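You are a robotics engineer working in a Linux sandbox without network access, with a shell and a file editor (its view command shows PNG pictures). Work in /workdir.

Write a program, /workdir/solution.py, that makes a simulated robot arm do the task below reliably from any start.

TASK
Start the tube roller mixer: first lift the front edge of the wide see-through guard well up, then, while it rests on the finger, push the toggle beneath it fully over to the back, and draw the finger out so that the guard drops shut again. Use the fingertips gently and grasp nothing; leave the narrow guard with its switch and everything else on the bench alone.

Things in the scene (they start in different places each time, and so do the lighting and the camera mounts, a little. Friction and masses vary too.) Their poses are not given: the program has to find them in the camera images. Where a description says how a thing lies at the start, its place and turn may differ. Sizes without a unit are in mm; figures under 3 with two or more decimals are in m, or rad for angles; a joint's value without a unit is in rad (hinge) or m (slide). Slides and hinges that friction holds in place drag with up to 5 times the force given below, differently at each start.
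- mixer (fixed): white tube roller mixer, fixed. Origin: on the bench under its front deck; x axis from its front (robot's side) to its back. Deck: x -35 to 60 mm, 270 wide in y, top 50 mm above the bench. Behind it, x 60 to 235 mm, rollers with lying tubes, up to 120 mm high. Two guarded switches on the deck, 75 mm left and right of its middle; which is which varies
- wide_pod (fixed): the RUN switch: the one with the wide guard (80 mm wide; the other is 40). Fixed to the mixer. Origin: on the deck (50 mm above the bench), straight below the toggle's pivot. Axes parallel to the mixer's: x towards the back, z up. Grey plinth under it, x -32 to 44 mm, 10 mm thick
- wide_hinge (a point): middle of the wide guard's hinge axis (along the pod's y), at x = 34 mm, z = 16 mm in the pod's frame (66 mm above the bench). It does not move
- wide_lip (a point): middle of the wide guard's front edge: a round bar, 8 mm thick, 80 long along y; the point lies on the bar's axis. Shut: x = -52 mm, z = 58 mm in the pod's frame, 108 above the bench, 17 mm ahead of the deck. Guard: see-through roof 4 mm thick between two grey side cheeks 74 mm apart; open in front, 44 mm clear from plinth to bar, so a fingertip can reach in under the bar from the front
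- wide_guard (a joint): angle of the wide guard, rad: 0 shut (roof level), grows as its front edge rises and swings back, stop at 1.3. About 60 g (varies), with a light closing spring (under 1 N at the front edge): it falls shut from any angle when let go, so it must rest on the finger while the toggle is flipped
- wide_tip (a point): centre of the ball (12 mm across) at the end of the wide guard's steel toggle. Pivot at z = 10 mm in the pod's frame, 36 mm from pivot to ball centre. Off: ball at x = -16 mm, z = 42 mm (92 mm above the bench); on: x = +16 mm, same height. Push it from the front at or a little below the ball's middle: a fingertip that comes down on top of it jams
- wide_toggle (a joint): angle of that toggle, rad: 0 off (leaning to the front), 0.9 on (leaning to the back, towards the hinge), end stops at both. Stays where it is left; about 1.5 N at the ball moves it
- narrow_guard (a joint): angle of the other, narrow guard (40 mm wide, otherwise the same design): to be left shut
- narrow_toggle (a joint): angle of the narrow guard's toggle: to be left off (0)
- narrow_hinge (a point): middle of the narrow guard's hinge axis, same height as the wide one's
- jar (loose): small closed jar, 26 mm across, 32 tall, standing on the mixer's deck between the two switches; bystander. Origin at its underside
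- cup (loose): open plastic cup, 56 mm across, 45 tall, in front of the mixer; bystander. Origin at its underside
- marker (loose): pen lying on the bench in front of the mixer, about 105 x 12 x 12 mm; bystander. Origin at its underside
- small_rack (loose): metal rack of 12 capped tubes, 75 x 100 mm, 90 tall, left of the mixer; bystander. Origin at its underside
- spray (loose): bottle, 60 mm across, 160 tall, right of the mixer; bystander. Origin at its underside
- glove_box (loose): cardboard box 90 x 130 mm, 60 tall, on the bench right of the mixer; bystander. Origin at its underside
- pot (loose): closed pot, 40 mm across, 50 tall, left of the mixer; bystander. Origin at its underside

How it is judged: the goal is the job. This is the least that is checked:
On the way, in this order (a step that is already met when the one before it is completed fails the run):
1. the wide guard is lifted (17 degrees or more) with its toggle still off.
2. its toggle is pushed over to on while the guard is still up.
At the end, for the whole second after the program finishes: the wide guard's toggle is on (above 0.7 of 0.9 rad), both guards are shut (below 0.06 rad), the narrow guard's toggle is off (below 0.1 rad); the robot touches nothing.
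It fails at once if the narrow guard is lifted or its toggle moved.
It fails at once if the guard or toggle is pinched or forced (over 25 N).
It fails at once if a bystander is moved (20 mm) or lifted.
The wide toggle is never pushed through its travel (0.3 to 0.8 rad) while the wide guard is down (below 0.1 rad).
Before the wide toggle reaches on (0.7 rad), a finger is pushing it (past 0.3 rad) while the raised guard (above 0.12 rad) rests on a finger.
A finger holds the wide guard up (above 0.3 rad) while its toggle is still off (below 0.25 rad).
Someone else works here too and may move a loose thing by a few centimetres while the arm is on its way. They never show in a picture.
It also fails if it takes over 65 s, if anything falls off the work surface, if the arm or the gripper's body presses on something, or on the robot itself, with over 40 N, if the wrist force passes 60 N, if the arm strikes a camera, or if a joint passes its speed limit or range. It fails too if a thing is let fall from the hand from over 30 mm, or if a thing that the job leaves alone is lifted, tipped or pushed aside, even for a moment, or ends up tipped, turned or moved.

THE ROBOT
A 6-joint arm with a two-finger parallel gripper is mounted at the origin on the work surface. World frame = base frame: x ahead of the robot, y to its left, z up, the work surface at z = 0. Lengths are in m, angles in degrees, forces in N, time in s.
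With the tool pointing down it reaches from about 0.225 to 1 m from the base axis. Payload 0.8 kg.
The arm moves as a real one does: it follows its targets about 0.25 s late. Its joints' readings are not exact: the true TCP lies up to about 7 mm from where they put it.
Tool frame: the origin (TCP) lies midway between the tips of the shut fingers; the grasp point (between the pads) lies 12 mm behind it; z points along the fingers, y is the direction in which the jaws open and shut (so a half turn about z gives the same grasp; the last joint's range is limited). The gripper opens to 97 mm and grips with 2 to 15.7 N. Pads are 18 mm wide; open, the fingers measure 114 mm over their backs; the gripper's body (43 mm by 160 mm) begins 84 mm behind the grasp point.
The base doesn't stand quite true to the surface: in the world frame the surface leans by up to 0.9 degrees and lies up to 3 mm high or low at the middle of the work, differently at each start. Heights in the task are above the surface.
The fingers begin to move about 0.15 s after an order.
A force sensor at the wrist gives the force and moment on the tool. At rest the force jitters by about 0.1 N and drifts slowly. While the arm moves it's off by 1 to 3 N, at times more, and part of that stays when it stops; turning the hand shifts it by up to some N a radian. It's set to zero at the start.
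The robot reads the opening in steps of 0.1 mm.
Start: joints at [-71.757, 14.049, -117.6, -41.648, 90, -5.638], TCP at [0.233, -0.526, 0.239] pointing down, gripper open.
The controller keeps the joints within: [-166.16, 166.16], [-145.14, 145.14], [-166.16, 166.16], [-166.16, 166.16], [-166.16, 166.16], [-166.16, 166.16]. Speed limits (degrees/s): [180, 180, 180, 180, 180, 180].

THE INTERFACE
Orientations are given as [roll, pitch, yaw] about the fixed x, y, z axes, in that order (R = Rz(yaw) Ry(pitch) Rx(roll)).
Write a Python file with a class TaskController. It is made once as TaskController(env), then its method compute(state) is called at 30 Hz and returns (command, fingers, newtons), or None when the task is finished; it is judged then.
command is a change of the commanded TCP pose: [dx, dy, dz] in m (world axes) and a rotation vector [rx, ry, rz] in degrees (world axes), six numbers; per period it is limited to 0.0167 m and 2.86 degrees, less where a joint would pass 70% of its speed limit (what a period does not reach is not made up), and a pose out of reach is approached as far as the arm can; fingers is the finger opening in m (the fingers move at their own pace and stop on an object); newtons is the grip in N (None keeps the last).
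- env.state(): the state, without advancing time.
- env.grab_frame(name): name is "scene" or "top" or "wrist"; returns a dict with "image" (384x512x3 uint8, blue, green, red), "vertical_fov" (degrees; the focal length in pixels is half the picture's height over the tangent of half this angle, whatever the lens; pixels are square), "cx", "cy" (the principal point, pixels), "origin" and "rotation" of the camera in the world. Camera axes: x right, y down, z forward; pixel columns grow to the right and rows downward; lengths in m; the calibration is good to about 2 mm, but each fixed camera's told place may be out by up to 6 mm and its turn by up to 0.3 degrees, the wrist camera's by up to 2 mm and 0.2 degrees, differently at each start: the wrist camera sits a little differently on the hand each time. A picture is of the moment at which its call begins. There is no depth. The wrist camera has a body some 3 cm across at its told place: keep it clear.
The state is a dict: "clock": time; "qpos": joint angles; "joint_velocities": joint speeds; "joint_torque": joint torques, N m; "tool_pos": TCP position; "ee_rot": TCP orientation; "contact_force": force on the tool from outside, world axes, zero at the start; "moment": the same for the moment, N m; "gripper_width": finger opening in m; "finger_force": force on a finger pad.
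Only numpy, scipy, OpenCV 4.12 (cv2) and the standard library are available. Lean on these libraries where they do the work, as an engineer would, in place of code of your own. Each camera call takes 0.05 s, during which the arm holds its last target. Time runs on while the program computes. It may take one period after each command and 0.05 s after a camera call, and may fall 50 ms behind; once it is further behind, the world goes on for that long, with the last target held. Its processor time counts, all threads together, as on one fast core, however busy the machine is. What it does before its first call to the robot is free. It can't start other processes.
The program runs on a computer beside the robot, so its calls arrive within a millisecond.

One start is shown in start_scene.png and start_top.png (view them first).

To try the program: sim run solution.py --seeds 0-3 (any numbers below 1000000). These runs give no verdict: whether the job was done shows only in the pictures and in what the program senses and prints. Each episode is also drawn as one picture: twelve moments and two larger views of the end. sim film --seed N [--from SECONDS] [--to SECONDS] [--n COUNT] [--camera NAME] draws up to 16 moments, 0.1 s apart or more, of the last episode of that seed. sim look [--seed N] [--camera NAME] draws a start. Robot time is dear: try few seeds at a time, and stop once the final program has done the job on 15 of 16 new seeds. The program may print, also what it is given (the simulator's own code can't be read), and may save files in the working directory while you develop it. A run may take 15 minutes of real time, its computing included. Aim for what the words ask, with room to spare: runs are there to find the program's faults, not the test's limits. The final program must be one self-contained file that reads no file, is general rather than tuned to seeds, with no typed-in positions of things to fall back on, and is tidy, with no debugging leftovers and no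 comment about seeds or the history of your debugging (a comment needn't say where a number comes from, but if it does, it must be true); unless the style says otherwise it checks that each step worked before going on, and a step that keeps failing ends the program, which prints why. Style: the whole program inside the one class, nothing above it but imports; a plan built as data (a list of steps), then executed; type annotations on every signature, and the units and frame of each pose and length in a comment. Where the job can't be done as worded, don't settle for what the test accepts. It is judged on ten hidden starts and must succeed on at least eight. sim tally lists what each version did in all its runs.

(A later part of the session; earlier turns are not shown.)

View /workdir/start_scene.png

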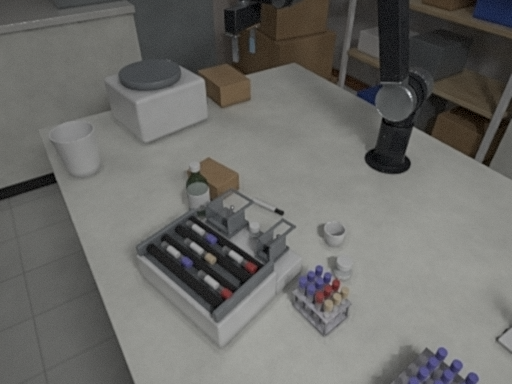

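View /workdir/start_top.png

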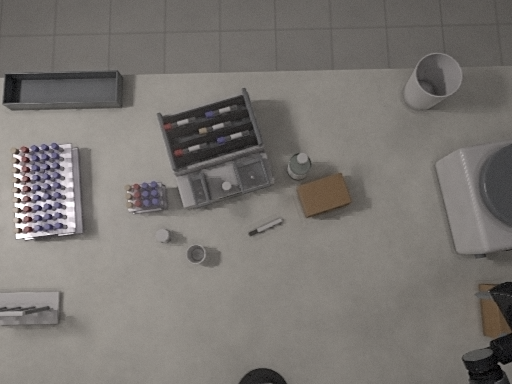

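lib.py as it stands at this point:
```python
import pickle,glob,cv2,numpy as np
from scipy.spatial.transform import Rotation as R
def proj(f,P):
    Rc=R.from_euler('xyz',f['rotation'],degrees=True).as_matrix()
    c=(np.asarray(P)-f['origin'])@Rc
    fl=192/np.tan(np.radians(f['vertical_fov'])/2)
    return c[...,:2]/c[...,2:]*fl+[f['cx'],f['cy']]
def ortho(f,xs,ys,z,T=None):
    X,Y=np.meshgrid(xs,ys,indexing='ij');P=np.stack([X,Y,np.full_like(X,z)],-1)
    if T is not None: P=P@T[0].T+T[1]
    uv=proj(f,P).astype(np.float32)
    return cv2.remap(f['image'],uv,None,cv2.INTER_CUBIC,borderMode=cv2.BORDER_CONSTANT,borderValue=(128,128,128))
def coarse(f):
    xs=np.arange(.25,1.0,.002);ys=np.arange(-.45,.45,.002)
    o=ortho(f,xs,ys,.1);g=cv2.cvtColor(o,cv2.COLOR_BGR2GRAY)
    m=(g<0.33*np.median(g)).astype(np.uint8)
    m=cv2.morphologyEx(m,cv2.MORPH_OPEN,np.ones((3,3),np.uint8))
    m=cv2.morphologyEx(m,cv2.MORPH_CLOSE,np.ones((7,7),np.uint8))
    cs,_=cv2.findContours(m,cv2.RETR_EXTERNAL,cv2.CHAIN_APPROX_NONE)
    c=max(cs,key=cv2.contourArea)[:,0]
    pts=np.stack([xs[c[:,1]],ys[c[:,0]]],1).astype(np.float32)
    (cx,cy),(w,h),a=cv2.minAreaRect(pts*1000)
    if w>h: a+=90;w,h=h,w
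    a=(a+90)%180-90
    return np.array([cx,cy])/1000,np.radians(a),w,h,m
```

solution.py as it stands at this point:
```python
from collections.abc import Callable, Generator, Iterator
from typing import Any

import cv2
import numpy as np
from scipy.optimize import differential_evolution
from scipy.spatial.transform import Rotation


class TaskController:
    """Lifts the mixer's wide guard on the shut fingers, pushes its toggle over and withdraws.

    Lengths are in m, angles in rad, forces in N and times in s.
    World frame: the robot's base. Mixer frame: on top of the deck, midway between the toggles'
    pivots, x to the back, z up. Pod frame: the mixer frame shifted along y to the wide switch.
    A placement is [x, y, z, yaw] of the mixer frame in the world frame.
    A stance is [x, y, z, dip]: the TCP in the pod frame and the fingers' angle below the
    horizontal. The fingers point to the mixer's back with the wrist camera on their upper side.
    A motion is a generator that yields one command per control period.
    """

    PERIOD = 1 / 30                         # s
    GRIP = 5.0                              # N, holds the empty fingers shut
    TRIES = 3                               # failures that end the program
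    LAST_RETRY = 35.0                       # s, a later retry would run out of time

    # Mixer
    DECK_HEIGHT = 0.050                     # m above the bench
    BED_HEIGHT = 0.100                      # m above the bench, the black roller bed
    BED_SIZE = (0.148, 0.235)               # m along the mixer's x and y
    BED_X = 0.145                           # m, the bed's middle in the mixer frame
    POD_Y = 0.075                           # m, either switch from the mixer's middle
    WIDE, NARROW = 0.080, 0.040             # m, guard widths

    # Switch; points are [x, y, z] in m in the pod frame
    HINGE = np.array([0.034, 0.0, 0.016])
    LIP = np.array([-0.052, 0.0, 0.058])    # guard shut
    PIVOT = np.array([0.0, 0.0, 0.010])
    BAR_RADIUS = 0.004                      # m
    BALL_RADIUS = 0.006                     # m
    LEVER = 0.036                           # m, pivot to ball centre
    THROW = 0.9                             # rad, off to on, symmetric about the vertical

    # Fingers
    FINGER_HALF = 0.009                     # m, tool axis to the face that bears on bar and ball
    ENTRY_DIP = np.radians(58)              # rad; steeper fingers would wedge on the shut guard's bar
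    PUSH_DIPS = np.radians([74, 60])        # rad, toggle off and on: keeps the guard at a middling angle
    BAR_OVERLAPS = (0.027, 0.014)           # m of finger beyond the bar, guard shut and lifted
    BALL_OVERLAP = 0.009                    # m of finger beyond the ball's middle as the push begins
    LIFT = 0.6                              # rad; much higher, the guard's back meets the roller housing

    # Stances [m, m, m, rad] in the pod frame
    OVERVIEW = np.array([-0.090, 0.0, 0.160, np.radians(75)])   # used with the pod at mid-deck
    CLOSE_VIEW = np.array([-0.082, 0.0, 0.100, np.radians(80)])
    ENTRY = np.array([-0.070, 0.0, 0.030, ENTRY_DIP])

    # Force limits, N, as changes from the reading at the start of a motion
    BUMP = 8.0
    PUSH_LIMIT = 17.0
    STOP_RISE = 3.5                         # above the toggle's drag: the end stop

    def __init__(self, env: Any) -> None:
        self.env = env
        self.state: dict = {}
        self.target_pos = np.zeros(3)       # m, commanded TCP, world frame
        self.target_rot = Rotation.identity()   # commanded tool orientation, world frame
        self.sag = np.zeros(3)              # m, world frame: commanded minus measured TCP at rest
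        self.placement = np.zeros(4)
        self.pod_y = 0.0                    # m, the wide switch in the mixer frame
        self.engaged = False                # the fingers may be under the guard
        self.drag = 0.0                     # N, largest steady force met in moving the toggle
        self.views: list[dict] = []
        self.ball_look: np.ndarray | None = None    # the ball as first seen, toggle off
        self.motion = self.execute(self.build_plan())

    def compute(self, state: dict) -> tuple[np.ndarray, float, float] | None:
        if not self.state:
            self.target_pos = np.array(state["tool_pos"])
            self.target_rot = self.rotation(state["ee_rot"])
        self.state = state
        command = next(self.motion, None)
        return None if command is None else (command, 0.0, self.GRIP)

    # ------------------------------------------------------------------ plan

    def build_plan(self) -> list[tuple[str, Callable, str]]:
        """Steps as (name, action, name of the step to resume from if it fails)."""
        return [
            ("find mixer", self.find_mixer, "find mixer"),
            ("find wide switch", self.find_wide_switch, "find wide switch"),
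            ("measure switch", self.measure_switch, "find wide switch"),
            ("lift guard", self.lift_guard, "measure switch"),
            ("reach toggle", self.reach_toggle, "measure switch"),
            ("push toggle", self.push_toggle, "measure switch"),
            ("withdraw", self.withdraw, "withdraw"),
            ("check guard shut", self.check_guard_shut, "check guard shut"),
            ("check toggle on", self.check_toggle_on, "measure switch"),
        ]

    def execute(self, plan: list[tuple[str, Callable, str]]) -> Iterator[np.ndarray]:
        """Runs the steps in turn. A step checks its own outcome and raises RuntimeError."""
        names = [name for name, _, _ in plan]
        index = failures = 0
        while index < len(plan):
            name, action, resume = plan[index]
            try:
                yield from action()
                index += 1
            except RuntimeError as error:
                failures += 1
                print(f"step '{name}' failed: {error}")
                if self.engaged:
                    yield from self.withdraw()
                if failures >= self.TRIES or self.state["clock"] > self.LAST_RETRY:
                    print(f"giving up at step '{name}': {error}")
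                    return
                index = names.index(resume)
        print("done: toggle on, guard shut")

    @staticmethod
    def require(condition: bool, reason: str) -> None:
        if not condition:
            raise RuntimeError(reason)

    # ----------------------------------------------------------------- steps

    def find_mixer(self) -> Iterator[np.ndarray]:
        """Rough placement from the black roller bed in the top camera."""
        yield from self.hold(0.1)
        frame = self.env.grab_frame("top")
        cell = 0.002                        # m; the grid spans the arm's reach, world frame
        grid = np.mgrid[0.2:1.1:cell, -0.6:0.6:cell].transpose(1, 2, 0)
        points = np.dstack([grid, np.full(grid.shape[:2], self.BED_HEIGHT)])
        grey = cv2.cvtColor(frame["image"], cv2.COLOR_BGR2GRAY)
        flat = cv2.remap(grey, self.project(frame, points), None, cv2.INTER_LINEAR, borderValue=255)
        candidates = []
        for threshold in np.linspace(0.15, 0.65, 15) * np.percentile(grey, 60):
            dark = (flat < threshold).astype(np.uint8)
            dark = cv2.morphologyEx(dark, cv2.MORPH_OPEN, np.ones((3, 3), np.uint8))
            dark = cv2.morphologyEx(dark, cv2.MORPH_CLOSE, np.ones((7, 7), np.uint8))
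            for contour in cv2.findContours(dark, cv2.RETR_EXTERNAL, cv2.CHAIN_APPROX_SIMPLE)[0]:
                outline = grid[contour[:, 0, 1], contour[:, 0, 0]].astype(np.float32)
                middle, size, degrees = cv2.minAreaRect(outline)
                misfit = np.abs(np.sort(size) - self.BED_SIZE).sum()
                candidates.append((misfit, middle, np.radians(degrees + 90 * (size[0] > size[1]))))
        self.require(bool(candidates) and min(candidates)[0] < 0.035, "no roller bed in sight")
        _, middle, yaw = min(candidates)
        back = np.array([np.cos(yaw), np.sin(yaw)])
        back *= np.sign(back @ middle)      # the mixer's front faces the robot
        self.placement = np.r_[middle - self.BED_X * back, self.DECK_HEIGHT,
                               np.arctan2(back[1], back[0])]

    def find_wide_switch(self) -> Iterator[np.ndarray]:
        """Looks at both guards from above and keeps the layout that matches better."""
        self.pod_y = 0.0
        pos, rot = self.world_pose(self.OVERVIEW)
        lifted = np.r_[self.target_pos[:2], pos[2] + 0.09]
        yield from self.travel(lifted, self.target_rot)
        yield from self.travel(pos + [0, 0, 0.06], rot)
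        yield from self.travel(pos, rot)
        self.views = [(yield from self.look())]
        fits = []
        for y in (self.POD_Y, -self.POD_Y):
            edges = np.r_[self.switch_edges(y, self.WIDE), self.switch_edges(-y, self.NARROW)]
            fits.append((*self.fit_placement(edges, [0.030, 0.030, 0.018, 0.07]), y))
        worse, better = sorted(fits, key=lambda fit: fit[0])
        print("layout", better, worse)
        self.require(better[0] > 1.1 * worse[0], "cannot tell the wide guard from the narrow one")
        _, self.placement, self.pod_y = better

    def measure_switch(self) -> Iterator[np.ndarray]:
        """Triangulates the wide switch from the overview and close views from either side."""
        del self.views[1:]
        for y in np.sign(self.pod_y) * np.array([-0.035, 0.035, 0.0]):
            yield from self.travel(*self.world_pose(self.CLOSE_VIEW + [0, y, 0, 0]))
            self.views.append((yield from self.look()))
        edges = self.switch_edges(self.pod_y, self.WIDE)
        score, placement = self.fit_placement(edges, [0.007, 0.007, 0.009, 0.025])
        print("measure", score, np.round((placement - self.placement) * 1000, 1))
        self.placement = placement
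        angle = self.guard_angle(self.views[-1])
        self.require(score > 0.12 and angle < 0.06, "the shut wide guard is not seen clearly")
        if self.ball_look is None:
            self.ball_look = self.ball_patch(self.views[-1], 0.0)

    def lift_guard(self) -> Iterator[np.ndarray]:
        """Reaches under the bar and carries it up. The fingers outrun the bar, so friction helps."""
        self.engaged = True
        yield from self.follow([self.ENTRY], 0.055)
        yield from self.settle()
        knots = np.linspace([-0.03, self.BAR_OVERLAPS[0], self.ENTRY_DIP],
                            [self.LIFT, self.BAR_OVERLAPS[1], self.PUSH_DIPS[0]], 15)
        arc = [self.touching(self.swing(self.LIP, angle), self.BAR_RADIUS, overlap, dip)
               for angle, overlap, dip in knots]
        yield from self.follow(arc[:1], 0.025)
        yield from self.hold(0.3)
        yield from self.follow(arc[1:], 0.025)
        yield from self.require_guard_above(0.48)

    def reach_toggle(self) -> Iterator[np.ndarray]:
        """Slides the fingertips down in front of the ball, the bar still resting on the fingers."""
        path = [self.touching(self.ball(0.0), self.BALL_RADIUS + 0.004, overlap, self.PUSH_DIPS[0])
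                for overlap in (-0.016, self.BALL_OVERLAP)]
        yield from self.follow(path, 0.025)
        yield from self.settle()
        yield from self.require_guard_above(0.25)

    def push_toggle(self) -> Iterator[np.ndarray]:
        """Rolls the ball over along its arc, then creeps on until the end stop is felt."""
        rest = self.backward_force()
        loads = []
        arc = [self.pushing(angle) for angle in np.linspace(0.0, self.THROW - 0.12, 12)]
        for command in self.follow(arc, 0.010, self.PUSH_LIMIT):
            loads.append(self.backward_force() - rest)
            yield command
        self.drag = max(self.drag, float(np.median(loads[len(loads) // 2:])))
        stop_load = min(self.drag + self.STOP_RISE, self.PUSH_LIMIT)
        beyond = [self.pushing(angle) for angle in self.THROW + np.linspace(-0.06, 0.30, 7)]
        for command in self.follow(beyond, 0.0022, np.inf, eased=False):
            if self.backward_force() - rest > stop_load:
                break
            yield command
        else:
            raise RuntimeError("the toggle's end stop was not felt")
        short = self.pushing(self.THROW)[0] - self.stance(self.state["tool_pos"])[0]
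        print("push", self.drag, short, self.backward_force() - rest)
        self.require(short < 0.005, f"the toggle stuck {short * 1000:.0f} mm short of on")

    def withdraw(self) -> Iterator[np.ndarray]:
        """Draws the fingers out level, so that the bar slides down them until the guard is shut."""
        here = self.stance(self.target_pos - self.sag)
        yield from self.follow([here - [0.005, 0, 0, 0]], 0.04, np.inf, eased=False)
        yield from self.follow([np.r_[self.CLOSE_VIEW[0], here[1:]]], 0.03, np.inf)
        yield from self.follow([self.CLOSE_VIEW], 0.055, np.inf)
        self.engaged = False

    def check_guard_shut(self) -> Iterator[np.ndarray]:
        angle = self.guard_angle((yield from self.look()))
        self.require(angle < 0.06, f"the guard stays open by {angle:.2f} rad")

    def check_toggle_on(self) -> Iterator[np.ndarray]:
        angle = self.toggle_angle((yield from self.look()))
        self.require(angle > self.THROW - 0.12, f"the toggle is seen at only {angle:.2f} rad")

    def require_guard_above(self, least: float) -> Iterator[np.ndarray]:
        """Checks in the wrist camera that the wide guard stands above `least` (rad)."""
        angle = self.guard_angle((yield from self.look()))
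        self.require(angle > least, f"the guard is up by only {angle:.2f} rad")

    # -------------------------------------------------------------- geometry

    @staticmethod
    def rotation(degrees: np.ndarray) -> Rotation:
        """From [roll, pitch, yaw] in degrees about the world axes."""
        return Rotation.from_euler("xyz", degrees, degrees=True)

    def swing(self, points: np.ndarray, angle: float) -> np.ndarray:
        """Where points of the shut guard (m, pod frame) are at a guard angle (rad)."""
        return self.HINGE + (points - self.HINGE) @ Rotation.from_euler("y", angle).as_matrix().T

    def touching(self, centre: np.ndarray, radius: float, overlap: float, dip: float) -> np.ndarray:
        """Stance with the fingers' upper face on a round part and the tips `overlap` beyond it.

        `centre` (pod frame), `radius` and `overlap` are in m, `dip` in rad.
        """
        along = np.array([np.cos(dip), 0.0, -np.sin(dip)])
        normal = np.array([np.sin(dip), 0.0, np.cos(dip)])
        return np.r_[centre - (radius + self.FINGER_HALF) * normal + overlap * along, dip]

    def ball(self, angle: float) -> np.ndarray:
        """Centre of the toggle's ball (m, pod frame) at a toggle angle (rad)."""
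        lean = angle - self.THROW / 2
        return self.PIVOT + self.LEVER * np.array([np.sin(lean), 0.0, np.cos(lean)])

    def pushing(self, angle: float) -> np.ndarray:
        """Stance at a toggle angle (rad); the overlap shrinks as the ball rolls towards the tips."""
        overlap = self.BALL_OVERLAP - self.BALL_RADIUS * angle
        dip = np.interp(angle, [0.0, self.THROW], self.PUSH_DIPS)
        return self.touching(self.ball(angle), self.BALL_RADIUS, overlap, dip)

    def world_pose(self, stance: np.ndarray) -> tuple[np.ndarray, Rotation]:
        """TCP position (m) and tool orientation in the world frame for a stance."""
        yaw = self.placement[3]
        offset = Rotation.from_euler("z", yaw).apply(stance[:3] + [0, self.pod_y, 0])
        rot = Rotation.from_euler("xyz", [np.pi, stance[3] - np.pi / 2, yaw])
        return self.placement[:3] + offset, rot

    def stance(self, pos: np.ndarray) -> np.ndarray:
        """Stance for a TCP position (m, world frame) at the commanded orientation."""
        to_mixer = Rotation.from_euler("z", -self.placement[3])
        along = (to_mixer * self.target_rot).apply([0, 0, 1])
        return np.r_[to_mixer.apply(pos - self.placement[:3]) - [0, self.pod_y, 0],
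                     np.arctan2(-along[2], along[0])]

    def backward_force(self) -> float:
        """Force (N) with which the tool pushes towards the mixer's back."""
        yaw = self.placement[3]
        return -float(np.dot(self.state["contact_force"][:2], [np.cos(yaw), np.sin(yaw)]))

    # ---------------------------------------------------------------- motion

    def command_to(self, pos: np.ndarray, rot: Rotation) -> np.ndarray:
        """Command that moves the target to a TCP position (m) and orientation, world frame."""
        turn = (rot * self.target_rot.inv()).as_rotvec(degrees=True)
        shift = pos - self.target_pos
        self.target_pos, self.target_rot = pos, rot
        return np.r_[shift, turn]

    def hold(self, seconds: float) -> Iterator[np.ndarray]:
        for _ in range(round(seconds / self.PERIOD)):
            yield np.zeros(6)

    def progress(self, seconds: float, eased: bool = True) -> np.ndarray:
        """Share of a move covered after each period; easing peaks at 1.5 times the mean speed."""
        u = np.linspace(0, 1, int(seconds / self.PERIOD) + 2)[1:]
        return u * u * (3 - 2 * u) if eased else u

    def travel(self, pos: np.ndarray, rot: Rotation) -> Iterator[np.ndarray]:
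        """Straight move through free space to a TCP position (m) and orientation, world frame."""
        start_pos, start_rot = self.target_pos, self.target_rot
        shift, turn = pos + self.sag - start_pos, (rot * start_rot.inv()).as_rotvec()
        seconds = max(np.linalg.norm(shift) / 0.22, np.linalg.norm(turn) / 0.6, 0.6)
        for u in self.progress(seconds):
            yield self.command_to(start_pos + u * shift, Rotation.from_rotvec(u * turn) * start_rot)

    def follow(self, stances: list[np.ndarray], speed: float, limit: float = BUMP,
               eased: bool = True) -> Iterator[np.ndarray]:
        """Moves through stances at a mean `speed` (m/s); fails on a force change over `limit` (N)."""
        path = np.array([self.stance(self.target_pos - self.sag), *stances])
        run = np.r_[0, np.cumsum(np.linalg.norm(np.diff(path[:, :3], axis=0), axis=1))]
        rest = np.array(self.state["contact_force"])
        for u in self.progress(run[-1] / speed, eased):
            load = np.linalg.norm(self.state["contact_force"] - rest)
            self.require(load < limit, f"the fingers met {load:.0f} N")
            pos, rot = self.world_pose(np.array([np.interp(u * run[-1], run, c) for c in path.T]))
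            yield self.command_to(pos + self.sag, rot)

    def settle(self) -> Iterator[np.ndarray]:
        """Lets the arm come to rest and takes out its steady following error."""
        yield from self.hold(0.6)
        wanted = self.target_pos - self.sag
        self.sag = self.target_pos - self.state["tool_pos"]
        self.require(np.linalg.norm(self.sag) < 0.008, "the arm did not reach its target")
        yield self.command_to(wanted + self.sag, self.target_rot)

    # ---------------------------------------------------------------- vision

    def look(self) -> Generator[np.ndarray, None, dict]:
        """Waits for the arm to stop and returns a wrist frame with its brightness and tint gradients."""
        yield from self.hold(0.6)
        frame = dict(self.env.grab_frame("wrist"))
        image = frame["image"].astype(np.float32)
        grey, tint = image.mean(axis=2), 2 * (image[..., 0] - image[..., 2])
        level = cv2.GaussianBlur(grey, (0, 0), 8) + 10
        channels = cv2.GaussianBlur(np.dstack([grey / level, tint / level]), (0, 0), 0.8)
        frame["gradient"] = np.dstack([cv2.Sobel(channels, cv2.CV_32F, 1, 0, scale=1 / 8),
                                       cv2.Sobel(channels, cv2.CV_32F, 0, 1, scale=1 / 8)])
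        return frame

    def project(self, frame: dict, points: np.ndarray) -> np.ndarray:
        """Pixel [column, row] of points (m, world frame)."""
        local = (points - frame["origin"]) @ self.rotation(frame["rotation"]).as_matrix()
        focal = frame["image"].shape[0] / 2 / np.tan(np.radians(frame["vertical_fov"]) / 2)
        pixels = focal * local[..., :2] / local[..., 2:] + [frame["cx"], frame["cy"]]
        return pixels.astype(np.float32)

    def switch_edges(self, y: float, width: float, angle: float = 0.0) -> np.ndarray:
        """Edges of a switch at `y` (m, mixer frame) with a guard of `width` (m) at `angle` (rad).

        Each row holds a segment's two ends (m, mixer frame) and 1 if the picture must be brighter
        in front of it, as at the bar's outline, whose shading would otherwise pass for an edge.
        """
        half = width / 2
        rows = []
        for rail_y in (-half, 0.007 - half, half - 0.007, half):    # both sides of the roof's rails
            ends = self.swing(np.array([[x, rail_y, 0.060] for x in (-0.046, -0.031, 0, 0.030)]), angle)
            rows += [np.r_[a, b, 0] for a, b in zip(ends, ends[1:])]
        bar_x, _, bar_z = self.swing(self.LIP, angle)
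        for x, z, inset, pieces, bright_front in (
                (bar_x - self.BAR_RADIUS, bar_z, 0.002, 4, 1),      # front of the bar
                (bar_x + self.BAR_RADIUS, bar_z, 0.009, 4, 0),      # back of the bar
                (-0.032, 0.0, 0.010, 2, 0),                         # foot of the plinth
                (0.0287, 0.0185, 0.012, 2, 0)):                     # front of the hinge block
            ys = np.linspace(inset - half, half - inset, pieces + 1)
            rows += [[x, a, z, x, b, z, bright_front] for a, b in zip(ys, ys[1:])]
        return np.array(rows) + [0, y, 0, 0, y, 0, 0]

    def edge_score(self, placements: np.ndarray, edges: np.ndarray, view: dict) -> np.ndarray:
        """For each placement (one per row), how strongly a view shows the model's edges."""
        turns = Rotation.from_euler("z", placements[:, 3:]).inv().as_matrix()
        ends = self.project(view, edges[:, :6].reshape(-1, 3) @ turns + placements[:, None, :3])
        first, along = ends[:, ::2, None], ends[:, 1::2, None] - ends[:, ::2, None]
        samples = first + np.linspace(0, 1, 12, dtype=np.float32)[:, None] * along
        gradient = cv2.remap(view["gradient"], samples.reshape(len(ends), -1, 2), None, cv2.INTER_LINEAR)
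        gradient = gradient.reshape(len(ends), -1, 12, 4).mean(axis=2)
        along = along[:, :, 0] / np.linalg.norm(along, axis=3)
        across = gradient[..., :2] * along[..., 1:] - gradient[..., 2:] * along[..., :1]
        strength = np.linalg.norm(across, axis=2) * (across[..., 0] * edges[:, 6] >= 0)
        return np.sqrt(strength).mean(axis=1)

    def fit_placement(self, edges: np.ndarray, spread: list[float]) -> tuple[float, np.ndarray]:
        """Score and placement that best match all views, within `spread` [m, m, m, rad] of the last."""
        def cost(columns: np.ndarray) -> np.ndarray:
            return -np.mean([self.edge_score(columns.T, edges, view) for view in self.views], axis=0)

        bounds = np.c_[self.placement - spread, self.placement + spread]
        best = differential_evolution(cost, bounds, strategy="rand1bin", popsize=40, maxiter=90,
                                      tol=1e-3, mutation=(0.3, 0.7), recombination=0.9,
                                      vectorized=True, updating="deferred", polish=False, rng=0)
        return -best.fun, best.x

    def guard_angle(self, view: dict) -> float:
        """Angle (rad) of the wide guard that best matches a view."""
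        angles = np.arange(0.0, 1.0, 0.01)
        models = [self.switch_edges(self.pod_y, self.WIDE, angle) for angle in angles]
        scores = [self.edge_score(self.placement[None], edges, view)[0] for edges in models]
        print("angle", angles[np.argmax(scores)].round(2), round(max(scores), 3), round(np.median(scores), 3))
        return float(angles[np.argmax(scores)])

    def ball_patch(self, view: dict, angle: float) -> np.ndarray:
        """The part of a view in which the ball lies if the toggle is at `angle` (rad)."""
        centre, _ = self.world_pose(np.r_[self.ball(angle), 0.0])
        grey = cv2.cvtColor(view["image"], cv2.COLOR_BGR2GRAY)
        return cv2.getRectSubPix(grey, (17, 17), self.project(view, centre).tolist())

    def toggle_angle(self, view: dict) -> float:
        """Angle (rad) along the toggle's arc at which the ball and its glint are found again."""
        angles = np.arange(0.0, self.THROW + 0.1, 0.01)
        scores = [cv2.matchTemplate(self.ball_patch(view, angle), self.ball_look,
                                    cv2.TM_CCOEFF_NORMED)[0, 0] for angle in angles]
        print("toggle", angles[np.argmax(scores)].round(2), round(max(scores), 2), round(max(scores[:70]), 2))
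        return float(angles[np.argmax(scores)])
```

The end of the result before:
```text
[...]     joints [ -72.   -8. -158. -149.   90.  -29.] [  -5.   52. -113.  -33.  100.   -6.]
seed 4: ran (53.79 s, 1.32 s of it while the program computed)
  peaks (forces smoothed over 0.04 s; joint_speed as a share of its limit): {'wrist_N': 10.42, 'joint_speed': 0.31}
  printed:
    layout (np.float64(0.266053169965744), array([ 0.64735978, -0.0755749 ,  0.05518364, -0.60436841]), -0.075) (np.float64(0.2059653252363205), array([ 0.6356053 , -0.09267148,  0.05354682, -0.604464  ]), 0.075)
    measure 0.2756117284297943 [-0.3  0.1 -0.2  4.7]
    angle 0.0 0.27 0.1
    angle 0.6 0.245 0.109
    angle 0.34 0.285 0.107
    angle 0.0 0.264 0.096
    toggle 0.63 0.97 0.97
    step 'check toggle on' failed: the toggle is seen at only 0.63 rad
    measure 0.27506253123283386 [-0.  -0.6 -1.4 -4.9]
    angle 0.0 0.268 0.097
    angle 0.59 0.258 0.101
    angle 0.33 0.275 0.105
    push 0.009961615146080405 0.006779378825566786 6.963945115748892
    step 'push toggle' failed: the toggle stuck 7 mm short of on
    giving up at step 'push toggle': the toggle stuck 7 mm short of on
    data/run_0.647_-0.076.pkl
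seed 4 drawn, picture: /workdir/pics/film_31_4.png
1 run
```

```bash
cd /workdir; python - <<'E'
import re
s=open('solution.py').read()
def rep(a,b):
    global s
    assert s.count(a)==1,a
    s=s.replace(a,b)
s=re.sub(r'        print\("(layout|measure|push|angle|toggle)".*\n','',s)
rep("        self.drag = 0.0                     # N, largest steady force met in moving the toggle\n","")
rep('''        self.drag = max(self.drag, float(np.median(loads[len(loads) // 2:])))
        stop_load = min(self.drag + self.STOP_RISE, self.PUSH_LIMIT)
''','''        drag = np.median(loads[len(loads) // 2:])
        if drag < 1.0:                      # N; a toggle left part-way has not been met yet
            drag = self.STIFFEST_TOGGLE
        stop_load = min(drag + self.STOP_RISE, self.PUSH_LIMIT)
''')
rep('''    BUMP = 8.0
    PUSH_LIMIT = 17.0
''','''    BUMP = 8.0                              # unexpected contact
    PUSH_LIMIT = 17.0                       # the toggle is jammed
    STIFFEST_TOGGLE = 7.5                   # greatest drag to be expected at the ball
''')
rep("# rad; much higher, the guard's back meets the roller housing","# rad; keeps the guard's back clear of the roller housing")
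rep('''    LIFT = 0.6 ''','''    BALL_GAP = 0.004                        # m between fingers and ball on the way down
    LIFT = 0.6 ''')
rep('''        path = [self.touching(self.ball(0.0), self.BALL_RADIUS + 0.004, overlap, self.PUSH_DIPS[0])
                for overlap in (-0.016, self.BALL_OVERLAP)]
''','''        clear = self.BALL_RADIUS + self.BALL_GAP
        path = [self.touching(self.ball(0.0), clear, overlap, self.PUSH_DIPS[0])
                for overlap in (-0.016, self.BALL_OVERLAP)]         # m along the fingers
''')
rep('''        lifted = np.r_[self.target_pos[:2], pos[2] + 0.09]
        yield from self.travel(lifted, self.target_rot)
        yield from self.travel(pos + [0, 0, 0.06], rot)
''','''        above = pos + [0, 0, 0.08]          # m, world frame: the height for crossing the bench
        yield from self.travel(np.r_[self.target_pos[:2], above[2]], self.target_rot)
        yield from self.travel(above, rot)
''')
rep('''        fits = []
''','''        spread = [0.030, 0.030, 0.018, 0.07]                        # m, m, m, rad in the world frame
        fits = []
''')
rep("self.fit_placement(edges, [0.030, 0.030, 0.018, 0.07])","self.fit_placement(edges, spread)")
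rep("np.array([-0.035, 0.035, 0.0]):","np.array([-0.035, 0.035, 0.0]):    # m, pod frame")
rep('''        score, placement = self.fit_placement(edges, [0.007, 0.007, 0.009, 0.025])
        self.placement = placement
''','''        spread = [0.007, 0.007, 0.009, 0.025]                       # m, m, m, rad in the world frame
        score, self.placement = self.fit_placement(edges, spread)
''')
rep('''        knots = np.linspace([-0.03,''','''        # Knots of [guard angle in rad, overlap in m, dip in rad]; the first is just short of the bar.
        knots = np.linspace([-0.03,''')
rep('''        yield from self.follow([here - [0.005, 0, 0, 0]], 0.04, np.inf, eased=False)
''','''        unloaded = here - [0.005, 0, 0, 0]  # m, pod frame: off the end stop at once
        yield from self.follow([unloaded], 0.04, np.inf, eased=False)
''')
rep('''        short = self.pushing(self.THROW)[0]''','''        # Distance (m, along the pod's x) by which the fingers stopped short of the on position.
        short = self.pushing(self.THROW)[0]''')
rep('''        seconds = max(np.linalg.norm(shift) / 0.22, np.linalg.norm(turn) / 0.6, 0.6)
''','''        speed, turn_rate = 0.22, 0.6        # m/s and rad/s, means over the move
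        seconds = max(np.linalg.norm(shift) / speed, np.linalg.norm(turn) / turn_rate, 0.6)
''')
rep('''        half = width / 2
''','''        half = width / 2                    # all lengths below are in m, from the switch's own origin
''')
rep("outline = grid[contour[:, 0, 1], contour[:, 0, 0]].astype(np.float32)","outline = grid[contour[:, 0, 1], contour[:, 0, 0]].astype(np.float32)   # m, world")
rep("    def check_guard_shut(self) -> Iterator[np.ndarray]:\n","    def check_guard_shut(self) -> Iterator[np.ndarray]:\n        \"\"\"Checks in the wrist camera that the guard has fallen shut.\"\"\"\n")
rep("    def check_toggle_on(self) -> Iterator[np.ndarray]:\n","    def check_toggle_on(self) -> Iterator[np.ndarray]:\n        \"\"\"Checks in the wrist camera that the ball is at the back; its glint reads a little low.\"\"\"\n")
rep("        self.placement = np.zeros(4)\n","        self.placement = np.zeros(4)        # [m, m, m, rad], mixer in the world frame\n")
open('solution.py','w').write(s)
E
cat solution.py; python - <<'E'
from lib import *
for fn in ('data/run_0.492_0.084.pkl','data/run_0.513_-0.071.pkl'):
    d=pickle.load(open(fn,'rb'))
    for n,s,t in d['log'][300:400:12]: print(n,s['qpos'][1:4].round(),s['joint_torque'][1:4].round(1),((s['tool_pos']-t)*1e3).round(1))
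E
cp solution.py exp.py; cat >> exp.py <<'E'
B2=TaskController
class TaskController(B2):
    first=True
    def push_toggle(self):
        if self.first:
            self.first=False
            yield from self.follow([self.pushing(a) for a in np.linspace(0,.65,8)],.01,17); yield from self.hold(3.5)
        else: yield from super().push_toggle()
E
sim run exp.py --seeds 4
```

```text
from collections.abc import Callable, Generator, Iterator
from typing import Any

import cv2
import numpy as np
from scipy.optimize import differential_evolution
from scipy.spatial.transform import Rotation


class TaskController:
    """Lifts the mixer's wide guard on the shut fingers, pushes its toggle over and withdraws.

    Lengths are in m, angles in rad, forces in N and times in s.
    World frame: the robot's base. Mixer frame: on top of the deck, midway between the toggles'
    pivots, x to the back, z up. Pod frame: the mixer frame shifted along y to the wide switch.
    A placement is [x, y, z, yaw] of the mixer frame in the world frame.
    A stance is [x, y, z, dip]: the TCP in the pod frame and the fingers' angle below the
    horizontal. The fingers point to the mixer's back with the wrist camera on their upper side.
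    A motion is a generator that yields one command per control period.
    """

    PERIOD = 1 / 30                         # s
    GRIP = 5.0                              # N, holds the empty fingers shut
    TRIES = 3                               # failures that end the program
    LAST_RETRY = 35.0                       # s, a later retry would run out of time

    # Mixer
    DECK_HEIGHT = 0.050                     # m above the bench
    BED_HEIGHT = 0.100                      # m above the bench, the black roller bed
    BED_SIZE = (0.148, 0.235)               # m along the mixer's x and y
    BED_X = 0.145                           # m, the bed's middle in the mixer frame
    POD_Y = 0.075                           # m, either switch from the mixer's middle
    WIDE, NARROW = 0.080, 0.040             # m, guard widths

    # Switch; points are [x, y, z] in m in the pod frame
    HINGE = np.array([0.034, 0.0, 0.016])
    LIP = np.array([-0.052, 0.0, 0.058])    # guard shut
    PIVOT = np.array([0.0, 0.0, 0.010])
    BAR_RADIUS = 0.004                      # m
    BALL_RADIUS = 0.006                     # m
    LEVER = 0.036                           # m, pivot to ball centre
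    THROW = 0.9                             # rad, off to on, symmetric about the vertical

    # Fingers
    FINGER_HALF = 0.009                     # m, tool axis to the face that bears on bar and ball
    ENTRY_DIP = np.radians(58)              # rad; steeper fingers would wedge on the shut guard's bar
    PUSH_DIPS = np.radians([74, 60])        # rad, toggle off and on: keeps the guard at a middling angle
    BAR_OVERLAPS = (0.027, 0.014)           # m of finger beyond the bar, guard shut and lifted
    BALL_OVERLAP = 0.009                    # m of finger beyond the ball's middle as the push begins
    BALL_GAP = 0.004                        # m between fingers and ball on the way down
    LIFT = 0.6                              # rad; keeps the guard's back clear of the roller housing

    # Stances [m, m, m, rad] in the pod frame
    OVERVIEW = np.array([-0.090, 0.0, 0.160, np.radians(75)])   # used with the pod at mid-deck
    CLOSE_VIEW = np.array([-0.082, 0.0, 0.100, np.radians(80)])
    ENTRY = np.array([-0.070, 0.0, 0.030, ENTRY_DIP])

    # Force limits, N, as changes from the reading at the start of a motion
    BUMP = 8.0                              # unexpected contact
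    PUSH_LIMIT = 17.0                       # the toggle is jammed
    STIFFEST_TOGGLE = 7.5                   # greatest drag to be expected at the ball
    STOP_RISE = 3.5                         # above the toggle's drag: the end stop

    def __init__(self, env: Any) -> None:
        self.env = env
        self.state: dict = {}
        self.target_pos = np.zeros(3)       # m, commanded TCP, world frame
        self.target_rot = Rotation.identity()   # commanded tool orientation, world frame
        self.sag = np.zeros(3)              # m, world frame: commanded minus measured TCP at rest
        self.placement = np.zeros(4)        # [m, m, m, rad], mixer in the world frame
        self.pod_y = 0.0                    # m, the wide switch in the mixer frame
        self.engaged = False                # the fingers may be under the guard
        self.views: list[dict] = []
        self.ball_look: np.ndarray | None = None    # the ball as first seen, toggle off
        self.motion = self.execute(self.build_plan())

    def compute(self, state: dict) -> tuple[np.ndarray, float, float] | None:
        if not self.state:
            self.target_pos = np.array(state["tool_pos"])
            self.target_rot = self.rotation(state["ee_rot"])
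        self.state = state
        command = next(self.motion, None)
        return None if command is None else (command, 0.0, self.GRIP)

    # ------------------------------------------------------------------ plan

    def build_plan(self) -> list[tuple[str, Callable, str]]:
        """Steps as (name, action, name of the step to resume from if it fails)."""
        return [
            ("find mixer", self.find_mixer, "find mixer"),
            ("find wide switch", self.find_wide_switch, "find wide switch"),
            ("measure switch", self.measure_switch, "find wide switch"),
            ("lift guard", self.lift_guard, "measure switch"),
            ("reach toggle", self.reach_toggle, "measure switch"),
            ("push toggle", self.push_toggle, "measure switch"),
            ("withdraw", self.withdraw, "withdraw"),
            ("check guard shut", self.check_guard_shut, "check guard shut"),
            ("check toggle on", self.check_toggle_on, "measure switch"),
        ]

    def execute(self, plan: list[tuple[str, Callable, str]]) -> Iterator[np.ndarray]:
        """Runs the steps in turn. A step checks its own outcome and raises RuntimeError."""
        names = [name for name, _, _ in plan]
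        index = failures = 0
        while index < len(plan):
            name, action, resume = plan[index]
            try:
                yield from action()
                index += 1
            except RuntimeError as error:
                failures += 1
                print(f"step '{name}' failed: {error}")
                if self.engaged:
                    yield from self.withdraw()
                if failures >= self.TRIES or self.state["clock"] > self.LAST_RETRY:
                    print(f"giving up at step '{name}': {error}")
                    return
                index = names.index(resume)
        print("done: toggle on, guard shut")

    @staticmethod
    def require(condition: bool, reason: str) -> None:
        if not condition:
            raise RuntimeError(reason)

    # ----------------------------------------------------------------- steps

    def find_mixer(self) -> Iterator[np.ndarray]:
        """Rough placement from the black roller bed in the top camera."""
        yield from self.hold(0.1)
        frame = self.env.grab_frame("top")
        cell = 0.002                        # m; the grid spans the arm's reach, world frame
        grid = np.mgrid[0.2:1.1:cell, -0.6:0.6:cell].transpose(1, 2, 0)
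        points = np.dstack([grid, np.full(grid.shape[:2], self.BED_HEIGHT)])
        grey = cv2.cvtColor(frame["image"], cv2.COLOR_BGR2GRAY)
        flat = cv2.remap(grey, self.project(frame, points), None, cv2.INTER_LINEAR, borderValue=255)
        candidates = []
        for threshold in np.linspace(0.15, 0.65, 15) * np.percentile(grey, 60):
            dark = (flat < threshold).astype(np.uint8)
            dark = cv2.morphologyEx(dark, cv2.MORPH_OPEN, np.ones((3, 3), np.uint8))
            dark = cv2.morphologyEx(dark, cv2.MORPH_CLOSE, np.ones((7, 7), np.uint8))
            for contour in cv2.findContours(dark, cv2.RETR_EXTERNAL, cv2.CHAIN_APPROX_SIMPLE)[0]:
                outline = grid[contour[:, 0, 1], contour[:, 0, 0]].astype(np.float32)   # m, world
                middle, size, degrees = cv2.minAreaRect(outline)
                misfit = np.abs(np.sort(size) - self.BED_SIZE).sum()
                candidates.append((misfit, middle, np.radians(degrees + 90 * (size[0] > size[1]))))
        self.require(bool(candidates) and min(candidates)[0] < 0.035, "no roller bed in sight")
        _, middle, yaw = min(candidates)
        back = np.array([np.cos(yaw), np.sin(yaw)])
        back *= np.sign(back @ middle)      # the mixer's front faces the robot
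        self.placement = np.r_[middle - self.BED_X * back, self.DECK_HEIGHT,
                               np.arctan2(back[1], back[0])]

    def find_wide_switch(self) -> Iterator[np.ndarray]:
        """Looks at both guards from above and keeps the layout that matches better."""
        self.pod_y = 0.0
        pos, rot = self.world_pose(self.OVERVIEW)
        above = pos + [0, 0, 0.08]          # m, world frame: the height for crossing the bench
        yield from self.travel(np.r_[self.target_pos[:2], above[2]], self.target_rot)
        yield from self.travel(above, rot)
        yield from self.travel(pos, rot)
        self.views = [(yield from self.look())]
        spread = [0.030, 0.030, 0.018, 0.07]                        # m, m, m, rad in the world frame
        fits = []
        for y in (self.POD_Y, -self.POD_Y):
            edges = np.r_[self.switch_edges(y, self.WIDE), self.switch_edges(-y, self.NARROW)]
            fits.append((*self.fit_placement(edges, spread), y))
        worse, better = sorted(fits, key=lambda fit: fit[0])
        self.require(better[0] > 1.1 * worse[0], "cannot tell the wide guard from the narrow one")
        _, self.placement, self.pod_y = better

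    def measure_switch(self) -> Iterator[np.ndarray]:
        """Triangulates the wide switch from the overview and close views from either side."""
        del self.views[1:]
        for y in np.sign(self.pod_y) * np.array([-0.035, 0.035, 0.0]):    # m, pod frame
            yield from self.travel(*self.world_pose(self.CLOSE_VIEW + [0, y, 0, 0]))
            self.views.append((yield from self.look()))
        edges = self.switch_edges(self.pod_y, self.WIDE)
        spread = [0.007, 0.007, 0.009, 0.025]                       # m, m, m, rad in the world frame
        score, self.placement = self.fit_placement(edges, spread)
        angle = self.guard_angle(self.views[-1])
        self.require(score > 0.12 and angle < 0.06, "the shut wide guard is not seen clearly")
        if self.ball_look is None:
            self.ball_look = self.ball_patch(self.views[-1], 0.0)

    def lift_guard(self) -> Iterator[np.ndarray]:
        """Reaches under the bar and carries it up. The fingers outrun the bar, so friction helps."""
        self.engaged = True
        yield from self.follow([self.ENTRY], 0.055)
        yield from self.settle()
        # Knots of [guard angle in rad, overlap in m, dip in rad]; the first is just short of the bar.
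        knots = np.linspace([-0.03, self.BAR_OVERLAPS[0], self.ENTRY_DIP],
                            [self.LIFT, self.BAR_OVERLAPS[1], self.PUSH_DIPS[0]], 15)
        arc = [self.touching(self.swing(self.LIP, angle), self.BAR_RADIUS, overlap, dip)
               for angle, overlap, dip in knots]
        yield from self.follow(arc[:1], 0.025)
        yield from self.hold(0.3)
        yield from self.follow(arc[1:], 0.025)
        yield from self.require_guard_above(0.48)

    def reach_toggle(self) -> Iterator[np.ndarray]:
        """Slides the fingertips down in front of the ball, the bar still resting on the fingers."""
        clear = self.BALL_RADIUS + self.BALL_GAP
        path = [self.touching(self.ball(0.0), clear, overlap, self.PUSH_DIPS[0])
                for overlap in (-0.016, self.BALL_OVERLAP)]         # m along the fingers
        yield from self.follow(path, 0.025)
        yield from self.settle()
        yield from self.require_guard_above(0.25)

    def push_toggle(self) -> Iterator[np.ndarray]:
        """Rolls the ball over along its arc, then creeps on until the end stop is felt."""
        rest = self.backward_force()
        loads = []
        arc = [self.pushing(angle) for angle in np.linspace(0.0, self.THROW - 0.12, 12)]
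        for command in self.follow(arc, 0.010, self.PUSH_LIMIT):
            loads.append(self.backward_force() - rest)
            yield command
        drag = np.median(loads[len(loads) // 2:])
        if drag < 1.0:                      # N; a toggle left part-way has not been met yet
            drag = self.STIFFEST_TOGGLE
        stop_load = min(drag + self.STOP_RISE, self.PUSH_LIMIT)
        beyond = [self.pushing(angle) for angle in self.THROW + np.linspace(-0.06, 0.30, 7)]
        for command in self.follow(beyond, 0.0022, np.inf, eased=False):
            if self.backward_force() - rest > stop_load:
                break
            yield command
        else:
            raise RuntimeError("the toggle's end stop was not felt")
        # Distance (m, along the pod's x) by which the fingers stopped short of the on position.
        short = self.pushing(self.THROW)[0] - self.stance(self.state["tool_pos"])[0]
        self.require(short < 0.005, f"the toggle stuck {short * 1000:.0f} mm short of on")

    def withdraw(self) -> Iterator[np.ndarray]:
        """Draws the fingers out level, so that the bar slides down them until the guard is shut."""
        here = self.stance(self.target_pos - self.sag)
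        unloaded = here - [0.005, 0, 0, 0]  # m, pod frame: off the end stop at once
        yield from self.follow([unloaded], 0.04, np.inf, eased=False)
        yield from self.follow([np.r_[self.CLOSE_VIEW[0], here[1:]]], 0.03, np.inf)
        yield from self.follow([self.CLOSE_VIEW], 0.055, np.inf)
        self.engaged = False

    def check_guard_shut(self) -> Iterator[np.ndarray]:
        """Checks in the wrist camera that the guard has fallen shut."""
        angle = self.guard_angle((yield from self.look()))
        self.require(angle < 0.06, f"the guard stays open by {angle:.2f} rad")

    def check_toggle_on(self) -> Iterator[np.ndarray]:
        """Checks in the wrist camera that the ball is at the back; its glint reads a little low."""
        angle = self.toggle_angle((yield from self.look()))
        self.require(angle > self.THROW - 0.12, f"the toggle is seen at only {angle:.2f} rad")

    def require_guard_above(self, least: float) -> Iterator[np.ndarray]:
        """Checks in the wrist camera that the wide guard stands above `least` (rad)."""
        angle = self.guard_angle((yield from self.look()))
        self.require(angle > least, f"the guard is up by only {angle:.2f} rad")

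    # -------------------------------------------------------------- geometry

    @staticmethod
    def rotation(degrees: np.ndarray) -> Rotation:
        """From [roll, pitch, yaw] in degrees about the world axes."""
        return Rotation.from_euler("xyz", degrees, degrees=True)

    def swing(self, points: np.ndarray, angle: float) -> np.ndarray:
        """Where points of the shut guard (m, pod frame) are at a guard angle (rad)."""
        return self.HINGE + (points - self.HINGE) @ Rotation.from_euler("y", angle).as_matrix().T

    def touching(self, centre: np.ndarray, radius: float, overlap: float, dip: float) -> np.ndarray:
        """Stance with the fingers' upper face on a round part and the tips `overlap` beyond it.

        `centre` (pod frame), `radius` and `overlap` are in m, `dip` in rad.
        """
        along = np.array([np.cos(dip), 0.0, -np.sin(dip)])
        normal = np.array([np.sin(dip), 0.0, np.cos(dip)])
        return np.r_[centre - (radius + self.FINGER_HALF) * normal + overlap * along, dip]

    def ball(self, angle: float) -> np.ndarray:
        """Centre of the toggle's ball (m, pod frame) at a toggle angle (rad)."""
        lean = angle - self.THROW / 2
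        return self.PIVOT + self.LEVER * np.array([np.sin(lean), 0.0, np.cos(lean)])

    def pushing(self, angle: float) -> np.ndarray:
        """Stance at a toggle angle (rad); the overlap shrinks as the ball rolls towards the tips."""
        overlap = self.BALL_OVERLAP - self.BALL_RADIUS * angle
        dip = np.interp(angle, [0.0, self.THROW], self.PUSH_DIPS)
        return self.touching(self.ball(angle), self.BALL_RADIUS, overlap, dip)

    def world_pose(self, stance: np.ndarray) -> tuple[np.ndarray, Rotation]:
        """TCP position (m) and tool orientation in the world frame for a stance."""
        yaw = self.placement[3]
        offset = Rotation.from_euler("z", yaw).apply(stance[:3] + [0, self.pod_y, 0])
        rot = Rotation.from_euler("xyz", [np.pi, stance[3] - np.pi / 2, yaw])
        return self.placement[:3] + offset, rot

    def stance(self, pos: np.ndarray) -> np.ndarray:
        """Stance for a TCP position (m, world frame) at the commanded orientation."""
        to_mixer = Rotation.from_euler("z", -self.placement[3])
        along = (to_mixer * self.target_rot).apply([0, 0, 1])
        return np.r_[to_mixer.apply(pos - self.placement[:3]) - [0, self.pod_y, 0],
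                     np.arctan2(-along[2], along[0])]

    def backward_force(self) -> float:
        """Force (N) with which the tool pushes towards the mixer's back."""
        yaw = self.placement[3]
        return -float(np.dot(self.state["contact_force"][:2], [np.cos(yaw), np.sin(yaw)]))

    # ---------------------------------------------------------------- motion

    def command_to(self, pos: np.ndarray, rot: Rotation) -> np.ndarray:
        """Command that moves the target to a TCP position (m) and orientation, world frame."""
        turn = (rot * self.target_rot.inv()).as_rotvec(degrees=True)
        shift = pos - self.target_pos
        self.target_pos, self.target_rot = pos, rot
        return np.r_[shift, turn]

    def hold(self, seconds: float) -> Iterator[np.ndarray]:
        for _ in range(round(seconds / self.PERIOD)):
            yield np.zeros(6)

    def progress(self, seconds: float, eased: bool = True) -> np.ndarray:
        """Share of a move covered after each period; easing peaks at 1.5 times the mean speed."""
        u = np.linspace(0, 1, int(seconds / self.PERIOD) + 2)[1:]
        return u * u * (3 - 2 * u) if eased else u

    def travel(self, pos: np.ndarray, rot: Rotation) -> Iterator[np.ndarray]:
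        """Straight move through free space to a TCP position (m) and orientation, world frame."""
        start_pos, start_rot = self.target_pos, self.target_rot
        shift, turn = pos + self.sag - start_pos, (rot * start_rot.inv()).as_rotvec()
        speed, turn_rate = 0.22, 0.6        # m/s and rad/s, means over the move
        seconds = max(np.linalg.norm(shift) / speed, np.linalg.norm(turn) / turn_rate, 0.6)
        for u in self.progress(seconds):
            yield self.command_to(start_pos + u * shift, Rotation.from_rotvec(u * turn) * start_rot)

    def follow(self, stances: list[np.ndarray], speed: float, limit: float = BUMP,
               eased: bool = True) -> Iterator[np.ndarray]:
        """Moves through stances at a mean `speed` (m/s); fails on a force change over `limit` (N)."""
        path = np.array([self.stance(self.target_pos - self.sag), *stances])
        run = np.r_[0, np.cumsum(np.linalg.norm(np.diff(path[:, :3], axis=0), axis=1))]
        rest = np.array(self.state["contact_force"])
        for u in self.progress(run[-1] / speed, eased):
            load = np.linalg.norm(self.state["contact_force"] - rest)
            self.require(load < limit, f"the fingers met {load:.0f} N")
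            pos, rot = self.world_pose(np.array([np.interp(u * run[-1], run, c) for c in path.T]))
            yield self.command_to(pos + self.sag, rot)

    def settle(self) -> Iterator[np.ndarray]:
        """Lets the arm come to rest and takes out its steady following error."""
        yield from self.hold(0.6)
        wanted = self.target_pos - self.sag
        self.sag = self.target_pos - self.state["tool_pos"]
        self.require(np.linalg.norm(self.sag) < 0.008, "the arm did not reach its target")
        yield self.command_to(wanted + self.sag, self.target_rot)

    # ---------------------------------------------------------------- vision

    def look(self) -> Generator[np.ndarray, None, dict]:
        """Waits for the arm to stop and returns a wrist frame with its brightness and tint gradients."""
        yield from self.hold(0.6)
        frame = dict(self.env.grab_frame("wrist"))
        image = frame["image"].astype(np.float32)
        grey, tint = image.mean(axis=2), 2 * (image[..., 0] - image[..., 2])
        level = cv2.GaussianBlur(grey, (0, 0), 8) + 10
        channels = cv2.GaussianBlur(np.dstack([grey / level, tint / level]), (0, 0), 0.8)
        frame["gradient"] = np.dstack([cv2.Sobel(channels, cv2.CV_32F, 1, 0, scale=1 / 8),
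                                       cv2.Sobel(channels, cv2.CV_32F, 0, 1, scale=1 / 8)])
        return frame

    def project(self, frame: dict, points: np.ndarray) -> np.ndarray:
        """Pixel [column, row] of points (m, world frame)."""
        local = (points - frame["origin"]) @ self.rotation(frame["rotation"]).as_matrix()
        focal = frame["image"].shape[0] / 2 / np.tan(np.radians(frame["vertical_fov"]) / 2)
        pixels = focal * local[..., :2] / local[..., 2:] + [frame["cx"], frame["cy"]]
        return pixels.astype(np.float32)

    def switch_edges(self, y: float, width: float, angle: float = 0.0) -> np.ndarray:
        """Edges of a switch at `y` (m, mixer frame) with a guard of `width` (m) at `angle` (rad).

        Each row holds a segment's two ends (m, mixer frame) and 1 if the picture must be brighter
        in front of it, as at the bar's outline, whose shading would otherwise pass for an edge.
        """
        half = width / 2                    # all lengths below are in m, from the switch's own origin
        rows = []
        for rail_y in (-half, 0.007 - half, half - 0.007, half):    # both sides of the roof's rails
            ends = self.swing(np.array([[x, rail_y, 0.060] for x in (-0.046, -0.031, 0, 0.030)]), angle)
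            rows += [np.r_[a, b, 0] for a, b in zip(ends, ends[1:])]
        bar_x, _, bar_z = self.swing(self.LIP, angle)
        for x, z, inset, pieces, bright_front in (
                (bar_x - self.BAR_RADIUS, bar_z, 0.002, 4, 1),      # front of the bar
                (bar_x + self.BAR_RADIUS, bar_z, 0.009, 4, 0),      # back of the bar
                (-0.032, 0.0, 0.010, 2, 0),                         # foot of the plinth
                (0.0287, 0.0185, 0.012, 2, 0)):                     # front of the hinge block
            ys = np.linspace(inset - half, half - inset, pieces + 1)
            rows += [[x, a, z, x, b, z, bright_front] for a, b in zip(ys, ys[1:])]
        return np.array(rows) + [0, y, 0, 0, y, 0, 0]

    def edge_score(self, placements: np.ndarray, edges: np.ndarray, view: dict) -> np.ndarray:
        """For each placement (one per row), how strongly a view shows the model's edges."""
        turns = Rotation.from_euler("z", placements[:, 3:]).inv().as_matrix()
        ends = self.project(view, edges[:, :6].reshape(-1, 3) @ turns + placements[:, None, :3])
        first, along = ends[:, ::2, None], ends[:, 1::2, None] - ends[:, ::2, None]
        samples = first + np.linspace(0, 1, 12, dtype=np.float32)[:, None] * along
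        gradient = cv2.remap(view["gradient"], samples.reshape(len(ends), -1, 2), None, cv2.INTER_LINEAR)
        gradient = gradient.reshape(len(ends), -1, 12, 4).mean(axis=2)
        along = along[:, :, 0] / np.linalg.norm(along, axis=3)
        across = gradient[..., :2] * along[..., 1:] - gradient[..., 2:] * along[..., :1]
        strength = np.linalg.norm(across, axis=2) * (across[..., 0] * edges[:, 6] >= 0)
        return np.sqrt(strength).mean(axis=1)

    def fit_placement(self, edges: np.ndarray, spread: list[float]) -> tuple[float, np.ndarray]:
        """Score and placement that best match all views, within `spread` [m, m, m, rad] of the last."""
        def cost(columns: np.ndarray) -> np.ndarray:
            return -np.mean([self.edge_score(columns.T, edges, view) for view in self.views], axis=0)

        bounds = np.c_[self.placement - spread, self.placement + spread]
        best = differential_evolution(cost, bounds, strategy="rand1bin", popsize=40, maxiter=90,
                                      tol=1e-3, mutation=(0.3, 0.7), recombination=0.9,
                                      vectorized=True, updating="deferred", polish=False, rng=0)
        return -best.fun, best.x

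    def guard_angle(self, view: dict) -> float:
        """Angle (rad) of the wide guard that best matches a view."""
        angles = np.arange(0.0, 1.0, 0.01)
        models = [self.switch_edges(self.pod_y, self.WIDE, angle) for angle in angles]
        scores = [self.edge_score(self.placement[None], edges, view)[0] for edges in models]
        return float(angles[np.argmax(scores)])

    def ball_patch(self, view: dict, angle: float) -> np.ndarray:
        """The part of a view in which the ball lies if the toggle is at `angle` (rad)."""
        centre, _ = self.world_pose(np.r_[self.ball(angle), 0.0])
        grey = cv2.cvtColor(view["image"], cv2.COLOR_BGR2GRAY)
        return cv2.getRectSubPix(grey, (17, 17), self.project(view, centre).tolist())

    def toggle_angle(self, view: dict) -> float:
        """Angle (rad) along the toggle's arc at which the ball and its glint are found again."""
        angles = np.arange(0.0, self.THROW + 0.1, 0.01)
        scores = [cv2.matchTemplate(self.ball_patch(view, angle), self.ball_look,
                                    cv2.TM_CCOEFF_NORMED)[0, 0] for angle in angles]
        return float(angles[np.argmax(scores)])
lift guard [  53. -157. -151.] [-10.8  -4.8  -2.4] [ 0.4 -0.5  4.9]
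lift guard [  54. -157. -153.] [-6.1 -2.3 -2.4] [-0.4 -0.5  1.6]
lift guard [  55. -156. -153.] [-11.4   0.7  -0.6] [-6.6 -2.2  1.3]
lift guard [  54. -155. -150.] [-26.4   0.9  -0.7] [-6.1 -3.  -0.7]
lift guard [  53. -154. -149.] [-26.4   0.9  -0.7] [ 0.3 -0.1 -0.7]
lift guard [  52. -154. -148.] [-29.    1.   -0.7] [-0.1 -0.1 -4.6]
lift guard [  49. -153. -142.] [-29.2   1.7  -0.7] [-1.2 -0.3 -8.2]
lift guard [  42. -153. -132.] [-28.1   2.8  -0.7] [-2.7 -0.7 -9.8]
lift guard [  35. -151. -120.] [-26.    4.3  -0.7] [-4.  -1.  -9.3]
lift guard [  52. -156. -149.] [-7.  -3.  -1.6] [-7.1 -1.2  1.2]
lift guard [  52. -155. -147.] [-26.8   1.   -0.7] [-9.9 -1.3 -1.1]
lift guard [  51. -154. -145.] [-26.    1.2  -0.7] [-1.4  0.1 -0.3]
lift guard [  50. -154. -145.] [-28.6   1.4  -0.7] [-1.4  0.1 -3.9]
lift guard [  47. -153. -139.] [-28.9   2.   -0.7] [-2.5 -0.1 -7.6]
lift guard [  41. -153. -130.] [-27.8   3.2  -0.7] [-4.1 -0.3 -9.5]
lift guard [  34. -151. -118.] [-25.7   4.5  -0.7] [-5.6 -0.4 -9.2]
lift guard [  28. -149. -106.] [-23.8   5.9  -0.8] [-5.8 -0.4 -7. ]
lift guard [  24. -146.  -97.] [-22.5   6.7  -0.8] [-4.2 -0.1 -3.7]
seed 4: ran (58.5 s, 1.1 s of it while the program computed)
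  peaks (forces smoothed over 0.04 s; joint_speed as a share of its limit): {'wrist_N': 17.92, 'joint_speed': 0.31}
  printed:
    step 'check toggle on' failed: the toggle is seen at only 0.63 rad
    done: toggle on, guard shut
seed 4 drawn, picture: /workdir/pics/film_32_4.png
1 run
```

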